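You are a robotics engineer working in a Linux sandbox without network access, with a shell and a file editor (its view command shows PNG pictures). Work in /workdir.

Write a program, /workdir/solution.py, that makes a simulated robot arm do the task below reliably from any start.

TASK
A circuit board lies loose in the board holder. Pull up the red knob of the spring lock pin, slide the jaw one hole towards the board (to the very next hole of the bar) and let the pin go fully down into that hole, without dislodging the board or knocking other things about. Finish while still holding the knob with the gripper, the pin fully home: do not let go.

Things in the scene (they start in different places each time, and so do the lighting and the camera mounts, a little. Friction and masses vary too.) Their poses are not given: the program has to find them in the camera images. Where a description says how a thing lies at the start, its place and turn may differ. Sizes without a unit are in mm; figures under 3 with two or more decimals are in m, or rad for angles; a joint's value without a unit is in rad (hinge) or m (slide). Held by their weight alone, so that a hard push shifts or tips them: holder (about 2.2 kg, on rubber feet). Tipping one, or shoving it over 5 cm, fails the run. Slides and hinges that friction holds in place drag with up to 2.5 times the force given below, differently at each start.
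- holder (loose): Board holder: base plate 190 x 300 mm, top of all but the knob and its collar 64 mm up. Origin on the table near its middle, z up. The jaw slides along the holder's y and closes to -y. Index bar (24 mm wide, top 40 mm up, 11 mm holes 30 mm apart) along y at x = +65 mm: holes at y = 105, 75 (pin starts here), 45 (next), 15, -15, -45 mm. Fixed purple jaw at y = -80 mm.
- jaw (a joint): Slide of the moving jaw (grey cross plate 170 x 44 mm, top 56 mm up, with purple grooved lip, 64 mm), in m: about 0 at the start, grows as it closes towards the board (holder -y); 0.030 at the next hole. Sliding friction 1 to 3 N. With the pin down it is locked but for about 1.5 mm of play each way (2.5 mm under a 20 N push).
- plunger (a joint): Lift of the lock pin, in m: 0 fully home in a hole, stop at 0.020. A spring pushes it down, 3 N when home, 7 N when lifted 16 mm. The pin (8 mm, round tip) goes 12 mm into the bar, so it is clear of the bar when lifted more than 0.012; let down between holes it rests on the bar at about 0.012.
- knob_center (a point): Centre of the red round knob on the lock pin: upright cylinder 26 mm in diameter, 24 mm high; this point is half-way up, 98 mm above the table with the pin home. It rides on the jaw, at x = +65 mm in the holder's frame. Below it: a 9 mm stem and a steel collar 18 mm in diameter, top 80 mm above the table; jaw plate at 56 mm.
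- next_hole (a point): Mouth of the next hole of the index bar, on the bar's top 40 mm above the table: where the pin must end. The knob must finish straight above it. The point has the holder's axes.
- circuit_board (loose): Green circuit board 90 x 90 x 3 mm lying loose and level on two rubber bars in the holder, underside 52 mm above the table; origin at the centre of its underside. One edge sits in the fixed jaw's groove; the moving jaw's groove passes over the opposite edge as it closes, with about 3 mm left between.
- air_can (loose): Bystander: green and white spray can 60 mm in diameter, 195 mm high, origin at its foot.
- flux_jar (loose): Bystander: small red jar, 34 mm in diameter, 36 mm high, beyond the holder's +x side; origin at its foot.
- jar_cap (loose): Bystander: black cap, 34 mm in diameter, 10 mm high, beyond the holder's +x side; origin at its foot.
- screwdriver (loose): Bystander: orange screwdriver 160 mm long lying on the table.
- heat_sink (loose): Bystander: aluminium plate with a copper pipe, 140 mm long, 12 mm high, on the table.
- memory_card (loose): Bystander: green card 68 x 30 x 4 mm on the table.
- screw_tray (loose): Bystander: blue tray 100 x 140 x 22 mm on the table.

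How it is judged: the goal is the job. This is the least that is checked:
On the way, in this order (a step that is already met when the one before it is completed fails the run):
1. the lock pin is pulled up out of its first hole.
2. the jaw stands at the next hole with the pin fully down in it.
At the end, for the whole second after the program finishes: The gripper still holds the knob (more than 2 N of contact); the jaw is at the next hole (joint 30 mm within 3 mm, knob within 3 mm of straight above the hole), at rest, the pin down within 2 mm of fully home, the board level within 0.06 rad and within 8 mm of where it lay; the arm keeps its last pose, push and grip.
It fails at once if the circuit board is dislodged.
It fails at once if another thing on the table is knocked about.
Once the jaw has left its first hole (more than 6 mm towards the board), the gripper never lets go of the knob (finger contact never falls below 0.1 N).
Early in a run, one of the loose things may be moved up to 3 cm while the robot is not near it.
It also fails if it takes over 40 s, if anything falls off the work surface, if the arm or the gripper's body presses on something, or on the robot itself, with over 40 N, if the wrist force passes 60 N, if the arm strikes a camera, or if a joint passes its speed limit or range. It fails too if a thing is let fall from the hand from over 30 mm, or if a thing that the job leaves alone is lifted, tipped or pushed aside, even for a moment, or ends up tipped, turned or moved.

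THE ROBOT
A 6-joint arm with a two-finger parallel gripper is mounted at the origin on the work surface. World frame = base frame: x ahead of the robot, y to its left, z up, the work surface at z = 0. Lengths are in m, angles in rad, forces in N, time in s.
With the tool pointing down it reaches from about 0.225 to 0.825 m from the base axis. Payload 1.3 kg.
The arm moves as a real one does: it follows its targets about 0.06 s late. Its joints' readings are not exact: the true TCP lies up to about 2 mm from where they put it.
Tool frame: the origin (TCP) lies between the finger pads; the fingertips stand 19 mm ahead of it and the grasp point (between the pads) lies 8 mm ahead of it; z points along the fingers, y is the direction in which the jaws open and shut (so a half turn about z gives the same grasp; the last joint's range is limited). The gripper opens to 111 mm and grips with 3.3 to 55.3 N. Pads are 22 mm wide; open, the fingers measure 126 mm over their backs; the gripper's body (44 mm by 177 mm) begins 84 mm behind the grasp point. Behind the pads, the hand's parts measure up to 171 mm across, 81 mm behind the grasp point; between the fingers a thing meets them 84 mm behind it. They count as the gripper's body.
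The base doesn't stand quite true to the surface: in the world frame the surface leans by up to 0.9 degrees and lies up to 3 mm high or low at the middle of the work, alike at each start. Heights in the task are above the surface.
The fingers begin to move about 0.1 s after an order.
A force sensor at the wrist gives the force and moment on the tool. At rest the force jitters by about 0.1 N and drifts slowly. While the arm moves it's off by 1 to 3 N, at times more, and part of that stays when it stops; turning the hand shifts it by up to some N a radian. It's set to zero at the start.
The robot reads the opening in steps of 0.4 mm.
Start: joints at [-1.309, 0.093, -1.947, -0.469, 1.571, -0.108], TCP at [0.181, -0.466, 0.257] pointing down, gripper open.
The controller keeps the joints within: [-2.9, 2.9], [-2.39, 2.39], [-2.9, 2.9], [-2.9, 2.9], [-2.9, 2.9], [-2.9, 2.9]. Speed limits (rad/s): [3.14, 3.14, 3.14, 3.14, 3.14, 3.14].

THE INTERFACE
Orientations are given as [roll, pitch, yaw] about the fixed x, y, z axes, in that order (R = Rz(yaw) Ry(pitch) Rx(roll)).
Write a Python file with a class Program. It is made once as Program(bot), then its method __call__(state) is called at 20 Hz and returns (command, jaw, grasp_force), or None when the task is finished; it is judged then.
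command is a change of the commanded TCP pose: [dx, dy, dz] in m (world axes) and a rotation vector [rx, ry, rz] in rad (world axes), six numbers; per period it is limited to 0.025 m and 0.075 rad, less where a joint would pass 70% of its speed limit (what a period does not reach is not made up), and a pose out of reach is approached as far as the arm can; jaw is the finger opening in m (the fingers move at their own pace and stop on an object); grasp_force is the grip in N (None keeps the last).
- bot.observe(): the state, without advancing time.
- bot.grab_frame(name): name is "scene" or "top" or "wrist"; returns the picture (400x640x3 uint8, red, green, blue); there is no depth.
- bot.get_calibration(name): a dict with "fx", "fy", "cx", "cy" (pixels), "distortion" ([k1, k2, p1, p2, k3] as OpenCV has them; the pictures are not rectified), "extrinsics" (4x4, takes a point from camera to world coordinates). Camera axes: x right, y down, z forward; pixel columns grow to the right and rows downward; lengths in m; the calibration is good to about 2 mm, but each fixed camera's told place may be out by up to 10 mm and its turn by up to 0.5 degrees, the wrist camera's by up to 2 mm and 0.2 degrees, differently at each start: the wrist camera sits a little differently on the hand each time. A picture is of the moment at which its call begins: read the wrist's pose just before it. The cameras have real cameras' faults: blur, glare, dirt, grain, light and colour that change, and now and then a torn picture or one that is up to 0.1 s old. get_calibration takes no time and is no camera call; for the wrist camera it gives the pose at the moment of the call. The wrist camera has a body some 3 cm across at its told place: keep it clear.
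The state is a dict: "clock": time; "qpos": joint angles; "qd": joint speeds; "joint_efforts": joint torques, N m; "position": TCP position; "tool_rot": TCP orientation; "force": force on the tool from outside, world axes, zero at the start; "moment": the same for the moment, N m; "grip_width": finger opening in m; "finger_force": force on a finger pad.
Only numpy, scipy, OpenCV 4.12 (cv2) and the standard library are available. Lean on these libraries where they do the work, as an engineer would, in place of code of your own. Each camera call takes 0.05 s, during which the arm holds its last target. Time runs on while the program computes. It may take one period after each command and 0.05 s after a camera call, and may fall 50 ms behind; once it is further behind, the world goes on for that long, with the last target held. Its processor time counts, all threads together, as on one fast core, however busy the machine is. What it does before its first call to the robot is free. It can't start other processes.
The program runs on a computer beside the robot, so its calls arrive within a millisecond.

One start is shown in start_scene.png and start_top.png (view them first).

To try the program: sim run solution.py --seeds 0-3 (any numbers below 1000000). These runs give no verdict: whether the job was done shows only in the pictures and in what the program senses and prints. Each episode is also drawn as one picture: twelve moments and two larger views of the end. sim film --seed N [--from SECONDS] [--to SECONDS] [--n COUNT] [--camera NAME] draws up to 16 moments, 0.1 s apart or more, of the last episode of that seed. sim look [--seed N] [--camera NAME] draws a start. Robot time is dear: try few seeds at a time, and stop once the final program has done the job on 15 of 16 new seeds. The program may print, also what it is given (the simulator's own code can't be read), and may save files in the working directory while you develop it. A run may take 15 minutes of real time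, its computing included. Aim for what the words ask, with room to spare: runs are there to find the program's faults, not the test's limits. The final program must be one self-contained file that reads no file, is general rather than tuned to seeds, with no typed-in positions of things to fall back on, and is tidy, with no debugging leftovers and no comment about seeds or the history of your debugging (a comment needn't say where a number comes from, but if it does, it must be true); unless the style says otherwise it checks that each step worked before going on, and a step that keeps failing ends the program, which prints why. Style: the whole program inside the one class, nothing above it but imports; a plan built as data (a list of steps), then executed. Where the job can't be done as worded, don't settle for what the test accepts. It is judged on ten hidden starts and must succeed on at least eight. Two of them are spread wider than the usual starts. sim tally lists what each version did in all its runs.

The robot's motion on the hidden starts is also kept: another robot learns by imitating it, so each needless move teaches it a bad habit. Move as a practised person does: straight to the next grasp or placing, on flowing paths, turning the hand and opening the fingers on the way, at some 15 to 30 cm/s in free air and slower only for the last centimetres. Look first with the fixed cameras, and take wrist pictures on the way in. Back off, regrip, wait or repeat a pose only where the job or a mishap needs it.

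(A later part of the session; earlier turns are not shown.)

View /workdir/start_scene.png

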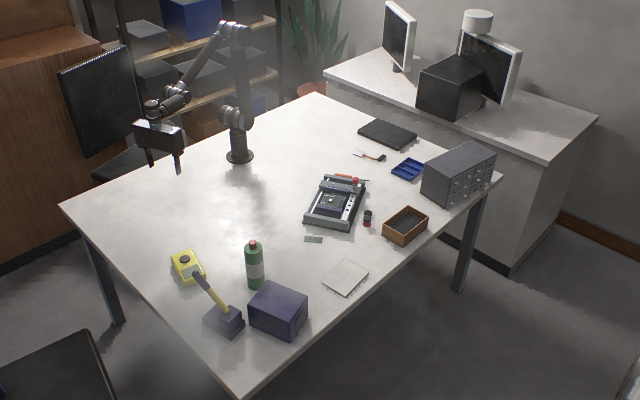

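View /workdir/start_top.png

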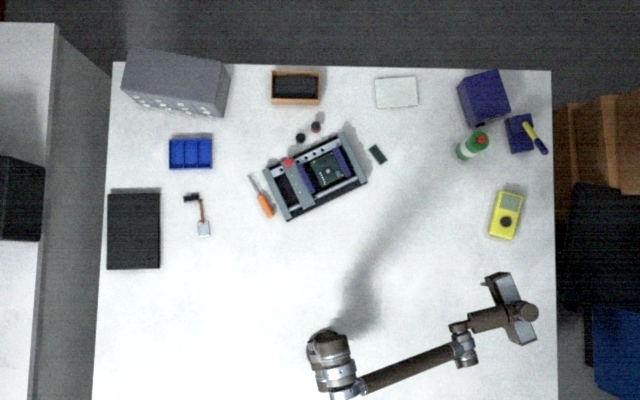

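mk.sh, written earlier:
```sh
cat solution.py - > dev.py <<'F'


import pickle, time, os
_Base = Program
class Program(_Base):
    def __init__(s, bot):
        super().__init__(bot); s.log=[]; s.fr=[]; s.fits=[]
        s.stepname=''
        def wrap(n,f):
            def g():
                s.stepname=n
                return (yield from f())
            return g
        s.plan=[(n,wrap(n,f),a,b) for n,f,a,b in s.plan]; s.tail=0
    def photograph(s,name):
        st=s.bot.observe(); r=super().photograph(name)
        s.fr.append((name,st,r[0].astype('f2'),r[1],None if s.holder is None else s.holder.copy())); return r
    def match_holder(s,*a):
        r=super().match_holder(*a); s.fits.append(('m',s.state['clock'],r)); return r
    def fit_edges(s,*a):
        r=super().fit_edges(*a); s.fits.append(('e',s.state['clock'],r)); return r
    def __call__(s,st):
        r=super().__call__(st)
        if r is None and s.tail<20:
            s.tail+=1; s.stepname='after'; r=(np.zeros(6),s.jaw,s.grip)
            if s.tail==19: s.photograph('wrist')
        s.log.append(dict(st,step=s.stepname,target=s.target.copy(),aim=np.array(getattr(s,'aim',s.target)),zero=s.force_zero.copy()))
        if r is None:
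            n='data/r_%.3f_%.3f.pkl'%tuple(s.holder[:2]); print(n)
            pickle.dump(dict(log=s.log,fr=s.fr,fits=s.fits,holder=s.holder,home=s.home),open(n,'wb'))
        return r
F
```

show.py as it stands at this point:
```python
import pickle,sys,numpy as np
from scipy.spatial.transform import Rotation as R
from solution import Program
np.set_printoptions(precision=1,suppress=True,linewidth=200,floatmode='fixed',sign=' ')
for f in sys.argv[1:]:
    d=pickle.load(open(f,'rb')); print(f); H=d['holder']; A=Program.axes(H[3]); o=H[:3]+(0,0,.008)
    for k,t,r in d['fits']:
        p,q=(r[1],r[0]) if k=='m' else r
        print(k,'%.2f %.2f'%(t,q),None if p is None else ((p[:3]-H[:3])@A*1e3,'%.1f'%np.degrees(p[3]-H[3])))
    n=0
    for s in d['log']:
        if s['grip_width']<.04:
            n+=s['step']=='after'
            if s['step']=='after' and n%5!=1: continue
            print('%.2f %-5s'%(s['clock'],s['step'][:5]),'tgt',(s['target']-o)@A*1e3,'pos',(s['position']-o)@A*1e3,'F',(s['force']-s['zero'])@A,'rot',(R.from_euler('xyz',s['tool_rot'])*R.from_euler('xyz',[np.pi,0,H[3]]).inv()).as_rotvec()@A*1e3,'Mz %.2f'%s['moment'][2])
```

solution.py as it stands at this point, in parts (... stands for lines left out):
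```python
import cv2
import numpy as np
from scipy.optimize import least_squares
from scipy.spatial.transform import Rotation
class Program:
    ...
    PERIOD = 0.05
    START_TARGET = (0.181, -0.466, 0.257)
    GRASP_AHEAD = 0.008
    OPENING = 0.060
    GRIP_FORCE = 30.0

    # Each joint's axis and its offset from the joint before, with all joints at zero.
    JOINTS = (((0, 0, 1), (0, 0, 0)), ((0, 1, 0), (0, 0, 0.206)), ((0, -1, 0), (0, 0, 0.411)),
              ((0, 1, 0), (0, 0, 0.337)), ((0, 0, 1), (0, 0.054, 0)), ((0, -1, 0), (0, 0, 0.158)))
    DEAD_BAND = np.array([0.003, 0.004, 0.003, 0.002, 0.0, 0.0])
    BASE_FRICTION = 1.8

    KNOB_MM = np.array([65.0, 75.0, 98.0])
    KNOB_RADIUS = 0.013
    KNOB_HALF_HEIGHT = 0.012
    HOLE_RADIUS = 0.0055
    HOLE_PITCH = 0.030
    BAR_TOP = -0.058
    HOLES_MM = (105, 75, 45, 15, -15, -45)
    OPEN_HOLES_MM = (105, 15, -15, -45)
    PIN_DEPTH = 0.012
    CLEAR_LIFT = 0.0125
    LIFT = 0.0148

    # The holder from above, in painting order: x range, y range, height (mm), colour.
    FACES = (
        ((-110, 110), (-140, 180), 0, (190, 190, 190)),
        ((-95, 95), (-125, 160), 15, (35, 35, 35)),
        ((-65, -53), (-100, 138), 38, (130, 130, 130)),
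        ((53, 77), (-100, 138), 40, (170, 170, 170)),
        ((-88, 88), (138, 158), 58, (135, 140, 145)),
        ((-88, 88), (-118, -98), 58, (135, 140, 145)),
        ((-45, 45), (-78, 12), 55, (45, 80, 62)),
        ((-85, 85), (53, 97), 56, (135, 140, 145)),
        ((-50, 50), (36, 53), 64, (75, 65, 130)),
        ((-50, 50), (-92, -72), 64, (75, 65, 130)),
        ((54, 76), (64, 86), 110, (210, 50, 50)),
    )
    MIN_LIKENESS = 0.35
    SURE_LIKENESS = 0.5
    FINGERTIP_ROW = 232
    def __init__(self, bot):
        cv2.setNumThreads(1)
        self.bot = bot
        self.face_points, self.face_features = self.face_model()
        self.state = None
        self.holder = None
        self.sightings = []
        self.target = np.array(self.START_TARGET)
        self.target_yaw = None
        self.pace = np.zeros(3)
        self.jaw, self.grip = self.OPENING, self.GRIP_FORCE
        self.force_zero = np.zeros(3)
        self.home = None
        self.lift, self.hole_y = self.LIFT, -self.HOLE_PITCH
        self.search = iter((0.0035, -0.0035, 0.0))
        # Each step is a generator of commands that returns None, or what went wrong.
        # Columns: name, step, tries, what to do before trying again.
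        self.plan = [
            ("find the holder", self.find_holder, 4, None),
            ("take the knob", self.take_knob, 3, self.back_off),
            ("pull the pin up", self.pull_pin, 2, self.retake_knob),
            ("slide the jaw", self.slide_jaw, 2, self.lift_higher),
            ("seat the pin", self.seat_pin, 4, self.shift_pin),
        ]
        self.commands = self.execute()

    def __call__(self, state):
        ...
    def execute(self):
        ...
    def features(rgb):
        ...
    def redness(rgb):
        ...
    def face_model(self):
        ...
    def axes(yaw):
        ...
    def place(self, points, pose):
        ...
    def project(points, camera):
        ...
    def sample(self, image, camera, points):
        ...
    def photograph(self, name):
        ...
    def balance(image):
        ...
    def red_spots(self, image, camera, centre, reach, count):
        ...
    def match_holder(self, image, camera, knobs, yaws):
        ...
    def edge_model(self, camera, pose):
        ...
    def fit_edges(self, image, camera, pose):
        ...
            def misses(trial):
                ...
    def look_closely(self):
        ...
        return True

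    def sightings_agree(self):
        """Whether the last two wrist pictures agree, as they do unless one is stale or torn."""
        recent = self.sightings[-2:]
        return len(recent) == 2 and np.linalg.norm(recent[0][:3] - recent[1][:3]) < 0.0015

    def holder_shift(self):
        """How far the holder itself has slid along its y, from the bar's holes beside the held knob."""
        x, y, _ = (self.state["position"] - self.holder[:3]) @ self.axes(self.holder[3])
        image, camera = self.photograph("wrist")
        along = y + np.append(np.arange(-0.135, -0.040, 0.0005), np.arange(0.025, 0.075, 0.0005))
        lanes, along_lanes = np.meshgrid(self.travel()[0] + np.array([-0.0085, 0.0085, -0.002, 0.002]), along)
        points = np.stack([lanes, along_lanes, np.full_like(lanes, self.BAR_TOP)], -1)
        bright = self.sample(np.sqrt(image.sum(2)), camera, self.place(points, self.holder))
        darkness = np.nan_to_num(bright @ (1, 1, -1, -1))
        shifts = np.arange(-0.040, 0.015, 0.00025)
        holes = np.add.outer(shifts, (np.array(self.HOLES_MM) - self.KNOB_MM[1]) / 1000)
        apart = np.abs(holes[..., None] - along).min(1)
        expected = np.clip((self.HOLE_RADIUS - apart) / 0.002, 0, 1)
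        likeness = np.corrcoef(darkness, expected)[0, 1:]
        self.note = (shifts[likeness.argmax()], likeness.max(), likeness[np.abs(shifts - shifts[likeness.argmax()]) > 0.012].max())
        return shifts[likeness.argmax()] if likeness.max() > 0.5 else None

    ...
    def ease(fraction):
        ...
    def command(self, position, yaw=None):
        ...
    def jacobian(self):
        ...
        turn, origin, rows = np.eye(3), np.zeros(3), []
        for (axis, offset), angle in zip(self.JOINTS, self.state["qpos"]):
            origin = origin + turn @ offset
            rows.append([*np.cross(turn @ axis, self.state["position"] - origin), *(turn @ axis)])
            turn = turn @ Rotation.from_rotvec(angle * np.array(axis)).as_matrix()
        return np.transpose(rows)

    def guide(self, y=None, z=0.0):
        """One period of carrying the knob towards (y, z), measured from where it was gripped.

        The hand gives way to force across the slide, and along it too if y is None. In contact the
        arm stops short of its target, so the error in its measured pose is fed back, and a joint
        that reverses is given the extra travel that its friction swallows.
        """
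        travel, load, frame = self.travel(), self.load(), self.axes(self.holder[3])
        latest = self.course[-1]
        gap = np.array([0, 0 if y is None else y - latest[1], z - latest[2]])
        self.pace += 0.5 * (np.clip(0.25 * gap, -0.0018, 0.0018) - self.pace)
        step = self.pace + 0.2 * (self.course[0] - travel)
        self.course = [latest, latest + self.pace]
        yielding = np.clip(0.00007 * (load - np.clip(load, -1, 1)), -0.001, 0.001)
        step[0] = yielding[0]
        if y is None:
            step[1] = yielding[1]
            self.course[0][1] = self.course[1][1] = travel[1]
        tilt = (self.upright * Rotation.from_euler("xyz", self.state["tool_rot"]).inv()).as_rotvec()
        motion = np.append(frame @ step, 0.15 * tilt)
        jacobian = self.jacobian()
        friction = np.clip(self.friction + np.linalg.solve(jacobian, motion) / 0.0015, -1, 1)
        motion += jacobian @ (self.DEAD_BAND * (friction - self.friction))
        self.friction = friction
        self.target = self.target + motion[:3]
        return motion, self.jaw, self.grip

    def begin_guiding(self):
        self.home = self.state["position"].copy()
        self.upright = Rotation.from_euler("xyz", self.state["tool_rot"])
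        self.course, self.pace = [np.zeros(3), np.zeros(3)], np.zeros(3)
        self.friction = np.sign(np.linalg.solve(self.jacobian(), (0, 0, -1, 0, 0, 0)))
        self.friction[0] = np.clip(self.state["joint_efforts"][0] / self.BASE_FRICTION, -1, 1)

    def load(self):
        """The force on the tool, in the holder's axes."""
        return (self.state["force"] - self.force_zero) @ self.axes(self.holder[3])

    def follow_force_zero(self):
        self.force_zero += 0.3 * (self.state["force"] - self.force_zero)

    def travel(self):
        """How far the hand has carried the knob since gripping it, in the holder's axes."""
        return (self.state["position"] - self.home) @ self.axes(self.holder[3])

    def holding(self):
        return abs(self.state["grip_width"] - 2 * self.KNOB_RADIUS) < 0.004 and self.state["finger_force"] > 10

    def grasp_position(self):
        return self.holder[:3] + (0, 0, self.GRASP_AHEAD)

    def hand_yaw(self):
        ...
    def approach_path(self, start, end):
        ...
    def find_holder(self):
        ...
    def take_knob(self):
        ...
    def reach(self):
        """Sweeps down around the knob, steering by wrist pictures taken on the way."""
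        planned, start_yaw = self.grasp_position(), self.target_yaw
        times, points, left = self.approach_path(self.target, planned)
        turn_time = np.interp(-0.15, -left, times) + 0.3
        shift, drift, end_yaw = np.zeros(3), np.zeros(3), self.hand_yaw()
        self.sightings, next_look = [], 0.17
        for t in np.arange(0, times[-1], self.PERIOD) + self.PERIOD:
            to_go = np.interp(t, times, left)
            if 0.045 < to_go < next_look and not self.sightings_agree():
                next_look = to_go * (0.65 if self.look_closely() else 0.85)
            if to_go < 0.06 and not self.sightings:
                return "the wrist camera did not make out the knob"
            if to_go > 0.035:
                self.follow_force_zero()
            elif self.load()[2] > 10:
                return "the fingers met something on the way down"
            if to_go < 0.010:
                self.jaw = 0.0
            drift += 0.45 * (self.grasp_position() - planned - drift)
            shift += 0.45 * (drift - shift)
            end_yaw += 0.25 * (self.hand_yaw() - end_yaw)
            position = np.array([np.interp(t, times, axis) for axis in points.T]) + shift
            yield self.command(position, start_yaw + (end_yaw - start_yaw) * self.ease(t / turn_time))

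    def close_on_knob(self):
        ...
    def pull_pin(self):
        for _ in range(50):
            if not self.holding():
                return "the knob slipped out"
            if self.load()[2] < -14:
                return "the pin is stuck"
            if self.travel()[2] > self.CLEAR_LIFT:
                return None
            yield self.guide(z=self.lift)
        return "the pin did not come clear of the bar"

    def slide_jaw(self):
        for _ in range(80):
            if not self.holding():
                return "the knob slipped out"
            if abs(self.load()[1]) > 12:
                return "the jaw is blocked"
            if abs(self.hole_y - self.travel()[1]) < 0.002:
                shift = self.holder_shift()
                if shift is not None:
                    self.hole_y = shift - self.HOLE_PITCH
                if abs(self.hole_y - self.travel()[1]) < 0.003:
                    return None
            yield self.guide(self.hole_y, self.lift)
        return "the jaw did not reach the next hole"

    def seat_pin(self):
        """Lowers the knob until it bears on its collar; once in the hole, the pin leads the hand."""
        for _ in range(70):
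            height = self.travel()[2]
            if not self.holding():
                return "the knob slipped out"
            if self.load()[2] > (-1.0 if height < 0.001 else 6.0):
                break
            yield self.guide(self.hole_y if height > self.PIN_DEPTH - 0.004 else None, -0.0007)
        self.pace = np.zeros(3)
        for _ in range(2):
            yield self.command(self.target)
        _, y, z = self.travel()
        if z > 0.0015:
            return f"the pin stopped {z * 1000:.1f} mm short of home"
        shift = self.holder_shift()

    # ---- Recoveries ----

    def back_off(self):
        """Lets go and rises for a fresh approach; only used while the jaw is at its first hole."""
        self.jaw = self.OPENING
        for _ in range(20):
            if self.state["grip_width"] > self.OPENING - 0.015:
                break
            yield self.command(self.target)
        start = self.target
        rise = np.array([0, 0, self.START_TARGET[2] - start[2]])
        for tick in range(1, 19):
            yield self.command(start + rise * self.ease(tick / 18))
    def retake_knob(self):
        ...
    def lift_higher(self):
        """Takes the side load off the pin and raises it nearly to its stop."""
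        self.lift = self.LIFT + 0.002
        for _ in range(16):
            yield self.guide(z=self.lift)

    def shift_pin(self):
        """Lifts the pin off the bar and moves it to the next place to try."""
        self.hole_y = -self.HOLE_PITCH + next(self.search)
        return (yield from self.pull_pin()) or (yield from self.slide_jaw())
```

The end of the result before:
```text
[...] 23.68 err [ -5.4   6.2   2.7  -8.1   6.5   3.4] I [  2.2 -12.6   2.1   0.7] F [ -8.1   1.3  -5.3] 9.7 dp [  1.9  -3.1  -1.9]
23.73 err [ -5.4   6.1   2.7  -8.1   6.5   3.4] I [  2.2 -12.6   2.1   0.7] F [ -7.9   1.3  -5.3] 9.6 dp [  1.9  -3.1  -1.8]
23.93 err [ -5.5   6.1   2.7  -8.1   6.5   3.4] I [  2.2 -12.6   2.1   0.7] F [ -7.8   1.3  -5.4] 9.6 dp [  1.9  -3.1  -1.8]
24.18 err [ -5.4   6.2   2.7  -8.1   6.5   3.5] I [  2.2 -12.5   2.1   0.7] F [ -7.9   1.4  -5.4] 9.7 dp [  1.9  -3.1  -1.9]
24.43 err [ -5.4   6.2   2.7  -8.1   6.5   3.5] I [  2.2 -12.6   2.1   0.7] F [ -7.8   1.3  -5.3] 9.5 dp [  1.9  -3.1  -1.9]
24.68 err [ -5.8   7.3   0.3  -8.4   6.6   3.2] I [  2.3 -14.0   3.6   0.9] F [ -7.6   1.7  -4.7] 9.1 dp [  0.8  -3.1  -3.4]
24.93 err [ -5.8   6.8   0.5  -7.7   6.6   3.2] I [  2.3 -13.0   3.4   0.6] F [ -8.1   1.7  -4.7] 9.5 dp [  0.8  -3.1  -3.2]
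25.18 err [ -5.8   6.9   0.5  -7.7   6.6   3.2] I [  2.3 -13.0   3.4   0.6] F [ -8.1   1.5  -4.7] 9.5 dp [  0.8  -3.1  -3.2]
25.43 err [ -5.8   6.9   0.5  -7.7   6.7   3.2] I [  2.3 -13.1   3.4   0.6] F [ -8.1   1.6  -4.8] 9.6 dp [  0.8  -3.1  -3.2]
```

```bash
cd /workdir; python3 - <<'E'
s=open('solution.py').read()
a=s.index("    def guide(self"); b=s.index("    def load(self")
s=s[:a]+'''    def guide(self, y=None, z=0.0, lean=False):
        """One period of carrying the knob towards (y, z), measured from where it was gripped.

        The hand gives way to force across the slide, and along it too if y is None. In contact the
        arm stops short of its target, so the error in its measured pose is fed back. With lean, the
        base joint takes up its backlash in readiness for the slide.
        """
        travel, load, frame = self.travel(), self.load(), self.axes(self.holder[3])
        latest = self.course[-1]
        gap = np.array([0, 0 if y is None else y - latest[1], z - latest[2]])
        self.pace += 0.5 * (np.clip(0.25 * gap, -0.0016, 0.0016) - self.pace)
        step = self.pace + 0.2 * (self.course[0] - travel)
        self.course = [latest, latest + self.pace]
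        yielding = np.clip(0.00006 * (load - self.STEADYING_FORCE), -0.001, 0.001)
        step[0] = yielding[0]
        if y is None:
            step[1] = yielding[1]
            self.course[0][1] = self.course[1][1] = travel[1]
        tilt = (self.upright * Rotation.from_euler("xyz", self.state["tool_rot"]).inv()).as_rotvec()
        jacobian = self.jacobian()
        joint_step = np.linalg.solve(jacobian, np.append(frame @ step, 0.15 * tilt))
        if lean:
            joint_step[0] -= 0.001 * np.dot(frame[:, 1], jacobian[:3, 0]) / np.linalg.norm(jacobian[:3, 0])
        joint_step[:4] += self.breakaway(joint_step[:4], jacobian[:3, :4].T @ frame @ load)
        motion = jacobian @ joint_step
        self.target = self.target + motion[:3]
        return motion, self.jaw, self.grip

    def breakaway(self, joint_step, outside_torque):
        """Extra steps that bring the four big joints' torques to where friction lets them move."""
        spent = (self.state["joint_efforts"][:4] + outside_torque - self.weight_torque) / self.JOINT_FRICTION
        wanted = np.clip(joint_step / 0.0006, -1, 1)
        return 0.35 * (wanted - np.clip(spent, -1, 1)) * self.JOINT_FRICTION / self.JOINT_STIFFNESS

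    def begin_guiding(self):
        self.home = self.state["position"].copy()
        self.upright = Rotation.from_euler("xyz", self.state["tool_rot"])
        self.course, self.pace = [np.zeros(3), np.zeros(3)], np.zeros(3)
        descent = np.sign(np.linalg.solve(self.jacobian(), (0, 0, -1, 0, 0, 0)))[:4]
        self.weight_torque = self.descent_torque - descent * self.JOINT_FRICTION
        self.weight_torque[0] = 0.0

'''+s[b:]
s=s.replace('''    DEAD_BAND = np.array([0.003, 0.004, 0.003, 0.002, 0.0, 0.0])
    BASE_FRICTION = 1.8
''','''    JOINT_FRICTION = np.array([1.6, 6.5, 2.8, 1.1])
    JOINT_STIFFNESS = np.array([500.0, 1400.0, 1000.0, 420.0])
    STEADYING_FORCE = np.array([0.7, 0.0, 0.0])
''')
s=s.replace('''            if to_go < 0.010:
                self.jaw = 0.0
''','''            if to_go < 0.010:
                self.jaw = 0.0
            else:
                self.descent_torque += 0.3 * (self.state["joint_efforts"][:4] - self.descent_torque)
''')
s=s.replace("        self.home = None\n","        self.home = None\n        self.descent_torque = np.zeros(4)\n")
s=s.replace('''            yield self.guide(z=self.lift)
        return''','''            yield self.guide(z=self.lift, lean=self.load()[1] < 1.0)
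        return''')
s=s.replace("CLEAR_LIFT = 0.0125","CLEAR_LIFT = 0.012").replace("LIFT = 0.0148","LIFT = 0.0145")
open('solution.py','w').write(s)
E
sed -i "s/for k,t,r in d\['fits'\]:/for k,t,r in [x for x in d['fits'] if x[0]=='e']:/" show.py
rm data/r_*; sh mk.sh; sim run dev.py --seeds 0-1; python3 show.py data/r_*
```

```text
seed 0: ran (8.82 s, 0.07 s of it while the program computed)
  peaks (forces smoothed over 0.04 s; joint_speed as a share of its limit): {'wrist_N': 10.04, 'joint_speed': 0.19}
  printed:
    shift t=5.53 [-3.25  0.97  0.52] travel [  1.8 -28.5  15.1]
    shift t=5.72 [-3.    0.97  0.55] travel [  1.8 -31.5  15. ]
    shift t=6.42 [-3.    0.97  0.58] travel [  1.9 -33.    0.1]
    Done: the pin is home in the next hole and the knob is still held.
    data/r_0.586_-0.073.pkl
seed 1: ran (9.58 s, 0.08 s of it while the program computed)
  peaks (forces smoothed over 0.04 s; joint_speed as a share of its limit): {'wrist_N': 9.08, 'joint_speed': 0.23}
  printed:
    shift t=6.13 [-2.5   0.95  0.54] travel [  0.6 -28.   14.4]
    shift t=6.38 [-2.75  0.96  0.57] travel [  0.6 -30.7  14.5]
    shift t=7.18 [-2.5   0.95  0.56] travel [  0.5 -33.4  -0.1]
    Done: the pin is home in the next hole and the knob is still held.
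    data/r_0.536_0.146.pkl
seed 0 drawn, picture: /workdir/pics/film_11_0.png
seed 1 drawn, picture: /workdir/pics/film_11_1.png
2 run
data/r_0.536_0.146.pkl
e 2.58 0.80 (array([ 1.1, -0.4, -3.0]), '0.2')
e 2.98 0.88 (array([-0.1, -0.2,  0.0]), '-0.0')
e 3.33 0.87 (array([-0.4,  0.3,  1.1]), '0.0')
4.33 take  tgt [ 0.0 -0.0 -0.0] pos [-0.2  0.8  1.1] F [ 0.0  0.0  0.9] rot [ 0.2  0.7  5.8] Mz 0.03
4.38 take  tgt [ 0.0 -0.0 -0.0] pos [-0.8 -1.1  0.7] F [ 1.0 -1.8 -0.2] rot [-9.4  4.5  6.8] Mz 0.06
4.43 take  tgt [ 0.0 -0.0 -0.0] pos [-0.8 -1.7  0.7] F [ 0.5 -0.1  0.9] rot [-2.7  0.3  8.3] Mz 0.05
4.48 pull  tgt [ 0.6  0.0  2.7] pos [-0.8 -1.8  0.7] F [-0.6  1.2  1.8] rot [ 3.7 -2.7  6.0] Mz 0.09
4.53 pull  tgt [ 0.7 -1.4  5.1] pos [-0.8 -1.8  0.7] F [-0.1  0.5  1.4] rot [ 0.9 -1.4  5.8] Mz 0.09
4.58 pull  tgt [ 0.9 -2.1  6.9] pos [-0.8 -1.7  0.7] F [ 0.9 -1.5  0.8] rot [-5.9  1.9  7.1] Mz 0.05
4.63 pull  tgt [ 0.9 -2.8  8.7] pos [-0.9 -1.6  0.8] F [ 5.7 -3.7 -2.7] rot [-4.8  2.9  6.8] Mz 0.08
4.68 pull  tgt [ 1.0 -3.4 10.9] pos [-1.3 -1.4  1.2] F [ 5.5 -2.3 -3.6] rot [ 3.2  2.5  5.0] Mz 0.14
4.73 pull  tgt [ 1.0 -4.0 13.0] pos [-1.5 -1.3  2.4] F [ 5.5 -1.6 -3.2] rot [ 5.5  3.5  4.5] Mz 0.17
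4.78 pull  tgt [ 1.1 -4.6 15.3] pos [-1.5 -1.3  4.0] F [ 5.0 -2.5 -3.9] rot [ 3.1  5.4  5.4] Mz 0.14
4.83 pull  tgt [ 1.1 -5.2 17.2] pos [-1.5 -1.3  5.9] F [ 5.1 -2.3 -3.9] rot [ 2.7  5.8  5.6] Mz 0.12
4.88 pull  tgt [ 1.2 -5.8 18.9] pos [-1.5 -1.4  7.6] F [ 5.2 -1.8 -4.4] rot [ 5.5  4.8  4.7] Mz 0.14
4.93 pull  tgt [ 1.3 -6.4 20.3] pos [-1.5 -1.4  9.2] F [ 4.8 -1.1 -4.9] rot [ 6.3  4.5  4.7] Mz 0.16
4.98 pull  tgt [ 1.4 -6.9 21.4] pos [-1.5 -1.4 10.5] F [ 4.5 -1.3 -4.8] rot [ 8.2  3.6  4.3] Mz 0.16
5.03 pull  tgt [ 1.4 -7.4 22.2] pos [-1.5 -1.4 11.6] F [ 4.7 -0.9 -5.2] rot [ 9.2  3.0  4.1] Mz 0.15
5.08 pull  tgt [ 1.5 -7.9 22.9] pos [-1.4 -1.4 12.4] F [ 4.9 -0.1 -5.9] rot [ 10.5   2.3   3.7] Mz 0.19
5.13 slide tgt [ 1.7 -8.7 22.5] pos [-1.4 -1.5 13.5] F [ 4.3  0.1 -5.8] rot [ 12.1   1.2   3.2] Mz 0.17
5.18 slide tgt [ 1.8 -9.8 21.1] pos [-1.4 -1.5 14.5] F [ 2.3  1.4 -5.3] rot [13.2 -0.4  2.7] Mz 0.19
5.23 slide tgt [  1.9 -11.4  19.8] pos [-1.4 -1.6 14.7] F [ 1.4  3.3 -5.9] rot [15.2 -1.0  2.1] Mz 0.20
5.28 slide tgt [  2.0 -13.2  19.1] pos [-1.4 -1.9 14.6] F [ 0.8  4.3 -6.9] rot [16.0 -0.8  2.1] Mz 0.20
5.33 slide tgt [  1.8 -15.0  18.5] pos [-1.3 -3.8 15.4] F [-0.5  4.6 -6.2] rot [12.5 -1.1  2.4] Mz 0.20
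5.38 slide tgt [  1.7 -16.4  18.1] pos [-1.3 -6.8 16.3] F [-0.7  3.6 -7.7] rot [ 8.5 -2.0  1.7] Mz 0.22
5.43 slide tgt [  1.6 -17.6  17.6] pos [-1.2 -9.9 17.4] F [-0.9  3.2 -7.6] rot [ 3.8 -3.9  1.0] Mz 0.24
5.48 slide tgt [  1.4 -18.5  16.9] pos [ -0.9 -12.7  18.3] F [-0.9  3.4 -6.8] rot [ 0.8 -6.5 -0.6] Mz 0.21
5.53 slide tgt [  1.1 -19.2  16.0] pos [ -0.5 -14.9  18.6] F [-0.2  2.9 -6.7] rot [-0.9 -8.3 -2.1] Mz 0.15
5.58 slide tgt [  0.7 -19.8  15.1] pos [ -0.2 -16.6  18.2] F [-0.1  3.1 -7.0] rot [-1.3 -8.7 -2.5] Mz 0.12
5.63 slide tgt [  0.3 -20.5  14.4] pos [ -0.2 -17.9  17.4] F [-0.3  3.7 -6.7] rot [-1.2 -7.7 -1.8] Mz 0.08
5.68 slide tgt [  0.1 -21.4  13.9] pos [ -0.2 -19.1  16.6] F [-0.8  3.7 -7.1] rot [-1.3 -6.5 -1.0] Mz 0.05
5.73 slide tgt [ -0.1 -22.4  13.7] pos [ -0.2 -20.3  16.0] F [-1.1  4.1 -6.6] rot [-1.6 -5.6 -0.0] Mz 0.04
5.78 slide tgt [ -0.2 -23.4  13.6] pos [ -0.2 -21.6  15.6] F [-0.9  3.3 -6.7] rot [-1.4 -4.8  0.6] Mz 0.03
5.83 slide tgt [ -0.3 -24.6  13.6] pos [ -0.2 -22.7  15.3] F [-0.9  3.2 -6.3] rot [-0.7 -3.9  0.6] Mz 0.03
5.88 slide tgt [ -0.4 -25.9  13.6] pos [ -0.2 -23.8  15.1] F [-0.8  3.6 -6.5] rot [-0.1 -3.1  0.6] Mz 0.02
5.93 slide tgt [ -0.5 -27.3  13.6] pos [ -0.2 -25.0  15.0] F [-0.5  3.7 -6.4] rot [ 0.4 -2.5  0.5] Mz 0.03
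5.98 slide tgt [ -0.6 -28.5  13.7] pos [ -0.2 -26.2  15.0] F [-1.3  3.8 -6.5] rot [ 0.8 -2.2  0.5] Mz 0.04
6.03 slide tgt [ -0.7 -29.5  13.7] pos [ -0.2 -27.5  15.0] F [-0.3  3.2 -5.8] rot [ 1.1 -2.0  0.5] Mz 0.03
6.08 slide tgt [ -0.7 -30.3  13.9] pos [ -0.2 -28.8  15.0] F [ 0.6  2.8 -6.1] rot [ 1.5 -2.1  0.5] Mz 0.03
6.13 slide tgt [ -0.7 -31.1  13.9] pos [ -0.2 -29.8  15.1] F [ 1.0  3.3 -6.5] rot [ 1.9 -2.2  0.5] Mz 0.02
6.23 slide tgt [ -0.6 -31.9  13.9] pos [ -0.2 -30.9  15.3] F [ 0.8  3.6 -6.3] rot [ 2.3 -2.3  3.2] Mz -0.02
6.28 slide tgt [ -0.5 -32.7  14.2] pos [ -0.2 -31.1  15.1] F [ 0.9  3.8 -6.5] rot [ 3.7 -2.1  4.8] Mz -0.05
6.33 slide tgt [ -0.4 -33.4  14.6] pos [ -0.2 -31.7  15.0] F [ 1.0  3.9 -6.9] rot [ 4.0 -2.1  6.0] Mz -0.09
6.38 seat  tgt [ -0.5 -33.8  13.6] pos [ -0.2 -32.5  15.2] F [ 1.0  3.7 -6.7] rot [ 3.6 -2.4  6.8] Mz -0.11
6.48 seat  tgt [ -0.9 -33.5  11.8] pos [ -0.2 -33.6  15.6] F [ 1.4  3.2 -6.4] rot [ 3.0 -3.3  7.8] Mz -0.14
6.53 seat  tgt [ -1.3 -33.1   9.8] pos [ -0.2 -33.7  14.8] F [ 2.0  3.3 -6.0] rot [ 3.9 -2.6  8.4] Mz -0.14
6.58 seat  tgt [ -1.4 -32.9   7.9] pos [ -0.2 -33.8  13.5] F [ 1.0  3.8 -5.6] rot [ 3.9 -1.7  8.8] Mz -0.17
6.63 seat  tgt [ -1.3 -32.6   6.3] pos [ -0.2 -34.4  12.1] F [-0.5  3.3 -5.3] rot [ 2.6 -1.0  9.0] Mz -0.16
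6.68 seat  tgt [ -1.3 -32.1   4.5] pos [ -0.2 -35.2  10.8] F [-2.1  2.7 -5.0] rot [ 0.6 -0.9  8.9] Mz -0.17
6.73 seat  tgt [ -1.3 -31.5   2.8] pos [ -0.2 -35.3   9.2] F [-2.0  2.2 -4.2] rot [ 0.1 -1.7  8.9] Mz -0.16
6.78 seat  tgt [ -1.4 -31.2   1.2] pos [ -0.2 -35.2   7.6] F [-1.1  2.8 -4.6] rot [-0.5 -2.6  9.0] Mz -0.15
6.83 seat  tgt [ -1.4 -31.1  -0.2] pos [ -0.3 -35.2   6.0] F [-0.1  2.1 -4.9] rot [-0.8 -3.6  8.9] Mz -0.14
6.88 seat  tgt [ -1.4 -30.9  -1.3] pos [ -0.3 -35.2   4.6] F [ 0.7  1.0 -3.9] rot [-0.7 -4.4  8.8] Mz -0.15
6.93 seat  tgt [ -1.2 -31.0  -2.1] pos [ -0.3 -35.2   3.3] F [ 0.6  1.0 -3.4] rot [-0.6 -4.8  8.7] Mz -0.16
6.98 seat  tgt [ -0.8 -31.3  -2.4] pos [ -0.3 -35.2   2.2] F [ 1.3  0.0 -3.1] rot [-0.2 -4.8  8.6] Mz -0.15
7.03 seat  tgt [ -0.4 -31.6  -2.5] pos [ -0.3 -35.2   1.3] F [ 1.8 -0.3 -2.8] rot [ 0.0 -4.3  8.6] Mz -0.14
7.08 seat  tgt [ -0.4 -31.6  -2.5] pos [ -0.3 -35.2   0.6] F [ 0.5  0.5  0.0] rot [ 0.3 -3.7  8.6] Mz -0.16
7.13 seat  tgt [ -0.4 -31.6  -2.5] pos [ -0.3 -35.2   0.6] F [-0.5  1.2  1.2] rot [ 0.3 -3.6  8.4] Mz -0.16
7.18 after tgt [ -0.4 -31.6  -2.5] pos [ -0.3 -35.2   0.6] F [-0.8  1.1  0.7] rot [ 0.2 -3.5  8.3] Mz -0.15
7.48 after tgt [ -0.4 -31.6  -2.5] pos [ -0.3 -35.2   0.5] F [-1.5  0.6  4.1] rot [-1.2 -3.4  8.2] Mz -0.16
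7.73 after tgt [ -0.4 -31.6  -2.5] pos [ -0.3 -35.2   0.5] F [-1.3  0.5  7.2] rot [ 2.3 -4.6  7.0] Mz -0.10
7.98 after tgt [ -0.4 -31.6  -2.5] pos [ -0.3 -35.2   0.4] F [-1.4  0.5  7.4] rot [ 2.5 -4.7  7.0] Mz -0.12
8.28 after tgt [ -0.4 -31.6  -2.5] pos [ -0.3 -35.2   0.5] F [-1.3  0.6  7.4] rot [ 2.5 -4.8  7.0] Mz -0.12
data/r_0.586_-0.073.pkl
e 2.08 0.67 (array([ 0.2,  0.2,  0.6]), '0.0')
e 2.48 0.84 (array([-0.8, -0.9,  0.0]), '0.1')
e 2.83 0.87 (array([-1.5,  1.9, -6.8]), '-0.0')
3.83 take  tgt [-0.0 -0.0  0.0] pos [-0.1 -0.5  0.8] F [ 0.4 -0.3 -0.3] rot [-0.5  0.5  4.0] Mz 0.01
3.88 take  tgt [-0.0 -0.0  0.0] pos [-0.1 -0.4  0.4] F [ 0.1 -0.3 -0.2] rot [-0.3  0.2  4.1] Mz 0.00
3.92 take  tgt [-0.0 -0.0  0.0] pos [-0.1 -0.2  0.4] F [ 0.4 -0.0 -0.8] rot [ 0.3  0.0  3.7] Mz -0.01
3.98 pull  tgt [ 1.7 -1.2  3.1] pos [-0.1 -0.2  0.4] F [ 0.5 -0.1 -0.7] rot [ 0.2 -0.0  3.7] Mz -0.02
4.03 pull  tgt [ 2.7 -1.5  5.8] pos [-0.1 -0.2  0.4] F [ 0.3 -0.1 -0.7] rot [ 0.1 -0.0  3.7] Mz -0.01
4.08 pull  tgt [ 3.3 -1.8  7.7] pos [-0.1 -0.2  0.4] F [ 0.5  0.1 -0.5] rot [ 0.2  0.0  3.7] Mz 0.01
4.12 pull  tgt [ 3.2 -1.0  9.6] pos [-0.2 -0.2  0.5] F [ 4.6  1.9 -3.4] rot [ 0.8  1.6  3.4] Mz -0.00
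4.17 pull  tgt [ 3.0 -0.1 11.7] pos [-0.2 -0.3  1.1] F [ 5.8  2.6 -4.4] rot [ 2.5  4.7  3.1] Mz 0.02
4.22 pull  tgt [  3.1   0.3  13.8] pos [-0.2 -0.3  2.7] F [ 4.9  2.4 -4.1] rot [ 4.3  6.7  3.2] Mz 0.01
4.28 pull  tgt [  3.4   0.4  15.9] pos [-0.1 -0.2  4.2] F [ 5.0  2.7 -4.6] rot [ 3.7  7.4  3.3] Mz 0.00
4.33 pull  tgt [  3.7   0.5  17.9] pos [-0.1 -0.2  5.9] F [ 4.1  2.5 -5.4] rot [ 3.2  7.9  3.4] Mz 0.01
4.38 pull  tgt [  4.1   0.6  19.7] pos [-0.1 -0.2  7.5] F [ 3.5  2.7 -5.9] rot [ 2.8  8.3  3.5] Mz 0.02
4.42 pull  tgt [  4.5   0.7  21.1] pos [-0.1 -0.2  9.1] F [ 3.6  2.1 -6.3] rot [ 1.8  8.0  3.4] Mz 0.01
4.47 pull  tgt [  4.8   0.7  22.2] pos [-0.1 -0.1 10.4] F [ 3.9  2.9 -6.8] rot [ 0.8  7.6  3.4] Mz 0.01
4.53 pull  tgt [  5.1   0.6  23.0] pos [-0.1 -0.1 11.9] F [ 3.1  2.6 -7.0] rot [-0.2  7.0  3.2] Mz -0.01
4.58 slide tgt [ 5.3 -1.3 22.9] pos [-0.1 -0.1 13.5] F [ 2.1  1.4 -7.3] rot [-2.1  5.2  3.5] Mz 0.02
4.62 slide tgt [ 5.0 -2.7 22.5] pos [-0.1 -0.0 15.0] F [ 2.1  0.7 -7.5] rot [-3.3  2.9  3.7] Mz -0.01
4.67 slide tgt [ 4.8 -4.4 22.1] pos [-0.1 -0.0 16.3] F [ 1.5  0.3 -8.0] rot [-2.8  1.1  3.7] Mz -0.02
4.72 slide tgt [ 4.8 -6.3 21.5] pos [-0.0 -0.1 17.6] F [-0.2  1.4 -7.9] rot [-0.3  0.3  3.7] Mz 0.00
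4.78 slide tgt [ 4.6 -8.5 20.8] pos [ 0.0 -0.1 18.6] F [-2.1  1.8 -8.2] rot [ 3.6 -0.6  3.7] Mz 0.01
4.83 slide tgt [  4.4 -11.0  20.0] pos [ 0.0 -0.4 19.3] F [-2.4  4.0 -8.7] rot [ 7.3 -2.8  3.6] Mz 0.01
4.88 slide tgt [  4.2 -13.5  19.1] pos [ 0.1 -2.2 19.4] F [-2.6  3.5 -8.3] rot [ 8.0 -4.6  3.5] Mz 0.01
4.92 slide tgt [  4.0 -15.7  18.3] pos [ 0.3 -5.3 18.9] F [-2.6  3.8 -7.8] rot [ 6.0 -5.7  2.5] Mz 0.01
4.97 slide tgt [  3.8 -17.5  17.6] pos [ 0.7 -8.5 18.3] F [-2.3  2.8 -8.3] rot [ 4.1 -6.5  0.8] Mz 0.01
5.03 slide tgt [  3.6 -19.1  17.0] pos [  1.1 -11.4  17.9] F [-2.5  3.1 -8.3] rot [ 2.9 -7.1  0.6] Mz -0.00
5.08 slide tgt [  3.4 -20.5  16.4] pos [  1.3 -14.0  17.4] F [-2.7  2.8 -8.6] rot [ 2.1 -7.1  0.5] Mz -0.05
5.12 slide tgt [  3.1 -21.7  16.0] pos [  1.5 -16.3  16.9] F [-4.1  2.3 -8.3] rot [ 1.3 -6.8  0.6] Mz -0.03
5.17 slide tgt [  2.9 -22.9  15.7] pos [  1.6 -18.3  16.5] F [-3.2  1.9 -8.0] rot [ 0.5 -6.3  0.7] Mz -0.05
5.22 slide tgt [  2.6 -24.1  15.4] pos [  1.6 -20.1  16.2] F [-2.9  2.7 -7.4] rot [-0.1 -5.9  0.7] Mz -0.06
5.28 slide tgt [  2.3 -25.2  15.2] pos [  1.6 -21.6  16.0] F [-3.2  2.6 -7.6] rot [-0.3 -5.4  0.6] Mz -0.05
5.33 slide tgt [  2.1 -26.4  15.0] pos [  1.6 -23.0  15.9] F [-3.4  3.2 -8.1] rot [-0.5 -5.1  1.0] Mz -0.07
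5.38 slide tgt [  1.8 -27.6  14.8] pos [  1.7 -24.3  15.8] F [-3.5  3.4 -7.4] rot [-0.7 -4.9  1.4] Mz -0.06
5.42 slide tgt [  1.5 -28.7  14.6] pos [  1.7 -25.8  15.7] F [-3.4  3.2 -7.7] rot [-1.1 -4.9  1.8] Mz -0.07
5.47 slide tgt [  1.2 -29.5  14.4] pos [  1.7 -27.3  15.6] F [-3.0  3.0 -7.3] rot [-1.6 -4.8  2.0] Mz -0.08
5.53 slide tgt [  1.0 -30.4  14.2] pos [  1.7 -28.7  15.5] F [-2.6  2.8 -7.0] rot [-2.1 -4.6  2.1] Mz -0.10
5.62 slide tgt [  0.7 -31.1  14.1] pos [  1.7 -30.3  15.3] F [-2.4  2.9 -7.5] rot [-2.9 -4.0  2.2] Mz -0.08
5.67 slide tgt [  0.4 -31.8  13.8] pos [  1.7 -30.7  15.4] F [-1.5  3.6 -7.1] rot [-2.5 -4.1  2.6] Mz -0.10
5.72 seat  tgt [  0.1 -32.3  11.1] pos [  1.7 -31.7  15.4] F [-0.8  3.0 -7.0] rot [-3.2 -4.0  2.8] Mz -0.11
5.83 seat  tgt [ -0.2 -32.4   8.6] pos [  1.7 -33.1  15.1] F [-0.9  2.8 -7.4] rot [-4.2 -3.4  2.7] Mz -0.09
5.88 seat  tgt [ -0.5 -32.2   6.9] pos [  1.7 -33.3  15.0] F [-0.8  3.0 -7.1] rot [-3.4 -4.1  3.1] Mz -0.10
5.92 seat  tgt [ -0.8 -31.9   5.0] pos [  1.7 -33.4  14.8] F [-0.9  2.8 -6.5] rot [-2.6 -5.2  3.3] Mz -0.11
5.97 seat  tgt [ -1.0 -31.6   3.1] pos [  1.7 -33.4  13.7] F [-0.5  2.3 -6.1] rot [-2.5 -5.7  3.7] Mz -0.13
6.03 seat  tgt [ -1.2 -31.5   1.1] pos [  1.7 -33.4  11.7] F [-0.8  2.6 -5.7] rot [-2.0 -4.8  3.8] Mz -0.12
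6.08 seat  tgt [ -1.3 -31.3  -0.6] pos [  1.7 -33.4   9.5] F [-1.4  2.0 -4.4] rot [-2.2 -4.0  4.1] Mz -0.13
6.12 seat  tgt [ -1.7 -31.0  -2.2] pos [  1.7 -33.4   7.5] F [-2.6  0.6 -2.6] rot [-1.6 -3.1  4.0] Mz -0.14
6.17 seat  tgt [ -1.9 -30.9  -3.5] pos [  1.7 -33.3   5.2] F [-1.7  0.2 -1.4] rot [-1.6 -2.2  4.1] Mz -0.12
6.22 seat  tgt [ -2.0 -30.9  -4.3] pos [  1.7 -33.3   3.1] F [-0.9 -0.3 -1.6] rot [-1.3 -1.2  4.0] Mz -0.13
6.28 seat  tgt [ -2.0 -31.0  -4.8] pos [  1.6 -33.3   1.4] F [-0.9  0.1 -1.6] rot [-1.3 -0.6  4.0] Mz -0.12
6.33 seat  tgt [ -2.0 -31.0  -4.8] pos [  1.7 -33.2   0.7] F [-2.3 -0.5  1.1] rot [-0.9 -0.6  3.9] Mz -0.14
6.38 seat  tgt [ -2.0 -31.0  -4.8] pos [  1.7 -33.2   0.6] F [-4.6 -1.3  6.0] rot [-1.0 -1.6  4.1] Mz -0.14
6.42 after tgt [ -2.0 -31.0  -4.8] pos [  1.8 -33.2   0.5] F [-5.5 -1.9  7.6] rot [-0.4 -1.5  3.9] Mz -0.14
6.72 after tgt [ -2.0 -31.0  -4.8] pos [  1.8 -33.2   0.5] F [-5.3 -1.8  8.0] rot [-0.5 -1.6  4.0] Mz -0.13
6.97 after tgt [ -2.0 -31.0  -4.8] pos [  1.7 -33.2   0.5] F [-5.5 -1.9  8.0] rot [-0.5 -1.6  4.0] Mz -0.14
7.22 after tgt [ -2.0 -31.0  -4.8] pos [  1.8 -33.2   0.5] F [-5.5 -1.9  8.0] rot [-0.5 -1.6  4.0] Mz -0.14
7.53 after tgt [ -2.0 -31.0  -4.8] pos [  1.8 -33.2   0.5] F [-5.5 -1.9  7.9] rot [-0.5 -1.6  4.0] Mz -0.14
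```

```bash
cd /workdir; python3 - <<'E'
s=open('solution.py').read()
s=s.replace('''        joint_step[:4] += self.breakaway(joint_step[:4], jacobian[:3, :4].T @ frame @ load)
''','''        joint_step[:4] += self.breakaway(joint_step[:4], jacobian[:3, :4].T @ frame @ load)
        # Under a light side load the servos work off their own error, so the lead is handed back.
        light = np.clip((5.0 - np.linalg.norm(load[:2])) / 1.5, 0, 1)
        joint_step[1:4] -= 0.12 * light * (self.joint_targets[0] - self.state["qpos"])[1:4]
        self.joint_targets = [self.joint_targets[1], self.joint_targets[1] + joint_step]
''')
s=s.replace('''        descent = np.sign(''','''        self.joint_targets = [self.state["qpos"].copy(), self.state["qpos"].copy()]
        descent = np.sign(''')
a=s.index("    def slide_jaw"); b=s.index("    # ---- Recoveries")
s=s[:a]+'''    def slide_jaw(self):
        """Carries the raised pin over the next hole, checking half-way and on arrival that the holder stayed put."""
        look_within = self.HOLE_PITCH / 2
        for _ in range(100):
            if not self.holding():
                return "the knob slipped out"
            if abs(self.load()[1]) > 12:
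                return "the jaw is blocked"
            if abs(self.hole_y() - self.travel()[1]) < look_within:
                self.measure_slip()
                if abs(self.slip) > self.MAX_SLIP:
                    return "the holder slides along with the jaw"
                if abs(self.hole_y() - self.travel()[1]) < 0.003:
                    return None
                look_within = 0.002
            yield self.guide(self.hole_y(), self.lift)
        return "the jaw did not reach the next hole"

    def seat_pin(self):
        """Lowers the knob until it bears on its collar; once in the hole, the pin leads the hand."""
        for _ in range(70):
            height = self.travel()[2]
            if self.load()[2] > (-1.0 if height < 0.001 else 6.0) or not self.holding():
                break
            yield self.guide(self.hole_y() if height > self.PIN_DEPTH - 0.004 else None, -0.0007)
        self.pace = np.zeros(3)
        yield self.command(self.target)
        seen = self.measure_slip() or self.measure_slip()
        _, y, height = self.travel()
        if not self.holding():
            return "the knob slipped out"
        if height > 0.0015:
            return f"the pin stopped {height * 1000:.1f} mm short of home"
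        if abs(self.slip - y - self.HOLE_PITCH) > 0.005:
            return f"the jaw has closed by {(self.slip - y) * 1000:.0f} mm, not by one hole"
        if not seen:
            print("The bar's holes were not clear in the last picture; going by the arm's travel.")
        return None

'''+s[b:]
s=s.replace('''        self.hole_y = -self.HOLE_PITCH + next(self.search)''','''        self.aim_off = next(self.search)''')
s=s.replace("        self.lift, self.hole_y = self.LIFT, -self.HOLE_PITCH\n","        self.lift, self.slip, self.aim_off = self.LIFT, 0.0, 0.0\n")
s=s.replace('''    def holding(self):''','''    def hole_y(self):
        return self.slip - self.HOLE_PITCH + self.aim_off

    def holding(self):''')
s=s.replace('''    def holder_shift(self):
        """How far the holder itself has slid along its y, from the bar's holes beside the held knob."""''','''    def measure_slip(self):
        """Updates how far the holder itself has slid along its y, if the holes beside the hand are clear."""''')
s=s.replace('''        return shifts[likeness.argmax()] if likeness.max() > 0.5 else None
''','''        if likeness.max() > 0.6:
            self.slip = shifts[likeness.argmax()]
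        return likeness.max() > 0.6
''')
s=s.replace("LIFT = 0.0145","LIFT = 0.0145\n    MAX_SLIP = 0.022")
open('solution.py','w').write(s)
m=open('mk.sh').read().replace("holder_shift","measure_slip")
open('mk.sh','w').write(m)
E
cat > summ.py <<'E'
import pickle,sys,numpy as np
from solution import Program
np.set_printoptions(precision=1,suppress=True,linewidth=200,floatmode='fixed',sign=' ')
for f in sys.argv[1:]:
    d=pickle.load(open(f,'rb')); H=d['holder']; A=Program.axes(H[3]); L=d['log']
    fit=' '.join('%s%.2f'%(k,r[0] if k=='m' else r[1])+('' if k=='m' else str((r[0][:3]-H[:3])@A*1e3)) for k,t,r in d['fits'])
    print(f,'yaw %.0f'%np.degrees(H[3]),fit)
    if d['home'] is None: continue
    g=lambda n:[s for s in L if s['step'][:4] in n]
    T=lambda S:np.array([(s['position']-d['home'])@A*1e3 for s in S]); F=lambda S:np.array([(s['force']-s['zero'])@A for s in S])
    S=g(['slid']); C=g(['pull','slid','seat']); E=g(['afte'])
    print('    grasp',(d['home']-H[:3]-(0,0,.008))@A*1e3,'slide z %.1f..%.1f'%(T(S)[3:,2].min(),T(S)[:,2].max()),'Fy %.1f'%np.median(F(S)[:,1]),'Fmin',F(C).min(0),'Fmax',F(C).max(0),'end',T(E)[-1],F(E)[-1],'moved',np.ptp(T(E),axis=0),'t %.1f %.1f'%(C[0]['clock'],E[0]['clock']))
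E
rm data/r_*; sh mk.sh; sim run dev.py --seeds 2-5; python3 summ.py data/r_*
```

```text
seed 2: ran (8.96 s, 0.11 s of it while the program computed)
  peaks (forces smoothed over 0.04 s; joint_speed as a share of its limit): {'wrist_N': 9.11, 'joint_speed': 0.21}
  printed:
    shift t=5.31 [-2.25  0.95  0.63] travel [  0.4 -17.1  14.9]
    shift t=5.86 [-0.5   0.94  0.55] travel [  0.6 -30.8  14.6]
    shift t=6.56 [-0.25  0.94  0.56] travel [  0.5 -31.2   0.1]
    Done: the pin is home in the next hole and the knob is still held.
    data/r_0.540_0.050.pkl
seed 3: ran (9.06 s, 0.11 s of it while the program computed)
  peaks (forces smoothed over 0.04 s; joint_speed as a share of its limit): {'wrist_N': 8.48, 'joint_speed': 0.27}
  printed:
    shift t=5.21 [-1.5   0.98  0.69] travel [  0.3 -15.1  15.6]
    shift t=5.81 [0.   0.97 0.58] travel [  0.4 -30.   14.9]
    shift t=6.66 [-0.25  0.96  0.58] travel [  0.3 -30.9   0.1]
    Done: the pin is home in the next hole and the knob is still held.
    data/r_0.548_0.036.pkl
seed 4: ran (11.95 s, 0.1 s of it while the program computed)
  peaks (forces smoothed over 0.04 s; joint_speed as a share of its limit): {'wrist_N': 8.36, 'joint_speed': 0.22}
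  printed:
    shift t=5.45 [-1.75  0.94  0.65] travel [  0.3 -16.7  15. ]
    shift t=5.95 [-0.5   0.94  0.54] travel [  0.4 -29.9  14.5]
    shift t=9.55 [-0.75  0.93  0.54] travel [  0.4 -31.1   0.2]
    Done: the pin is home in the next hole and the knob is still held.
    data/r_0.577_0.067.pkl
seed 5: ran (12.37 s, 0.12 s of it while the program computed)
  peaks (forces smoothed over 0.04 s; joint_speed as a share of its limit): {'wrist_N': 9.84, 'joint_speed': 0.21}
  printed:
    shift t=5.87 [-0.25  0.96  0.68] travel [  0.4 -15.2  16.5]
    shift t=6.37 [0.   0.95 0.53] travel [  0.6 -28.4  14.7]
    shift t=9.97 [0.   0.95 0.53] travel [  0.4 -30.3   0.2]
    Done: the pin is home in the next hole and the knob is still held.
    data/r_0.664_0.116.pkl
seed 2 drawn, picture: /workdir/pics/film_15_2.png
seed 3 drawn, picture: /workdir/pics/film_15_3.png
seed 4 drawn, picture: /workdir/pics/film_15_4.png
seed 5 drawn, picture: /workdir/pics/film_15_5.png
4 run
data/r_0.540_0.050.pkl yaw -10 m0.72 m0.68 e0.69[ 0.5  0.2 -0.0] m0.67 e0.74[-0.5 -0.2  0.0]
    grasp [-0.3  0.2  0.5] slide z 14.7..15.4 Fy 4.0 Fmin [-5.7  0.6 -8.6] Fmax [ 5.3  4.8  0.2] end [  0.6 -31.0   0.0] [-5.9  0.2  5.2] moved [ 0.0  0.2  0.1] t 4.2 6.6
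data/r_0.548_0.036.pkl yaw 11 m0.70 m0.68 e0.54[ 0.3 -0.0  2.0] m0.70 e0.85[-1.2 -0.6  0.0] m0.54 e0.86[ 0.2  1.0 -5.1]
    grasp [-0.4 -0.8  0.5] slide z 14.0..15.6 Fy 2.3 Fmin [-6.6 -1.0 -7.7] Fmax [ 5.7  3.5  0.2] end [  0.2 -30.9   0.0] [ 2.8 -0.3  1.3] moved [ 0.1  0.0  0.1] t 4.2 6.7
data/r_0.577_0.067.pkl yaw -10 m0.71 m0.65 e0.53[ 3.8  9.4 -0.3] m0.67 e0.70[-0.4 -0.3  0.0] m0.54 e0.87[ 0.0  0.0  2.1]
    grasp [-0.4  0.2  0.4] slide z 14.6..15.1 Fy 2.0 Fmin [-3.3 -1.0 -8.1] Fmax [ 4.7  3.1 -0.2] end [  0.4 -31.1   0.2] [-2.3 -0.7 -1.8] moved [ 0.0  0.0  0.0] t 4.3 9.6
data/r_0.664_0.116.pkl yaw -2 m0.62 m0.71 e0.72[ 0.5  0.2  0.2] m0.67 e0.81[-0.5 -0.2 -0.2]
    grasp [-0.4  0.9  0.4] slide z 13.1..16.6 Fy 3.5 Fmin [-5.1  0.4 -7.7] Fmax [ 6.4  4.5 -0.3] end [  0.4 -30.3   0.2] [-2.4  1.4 -2.2] moved [ 0.0  0.0  0.0] t 4.6 10.0
```

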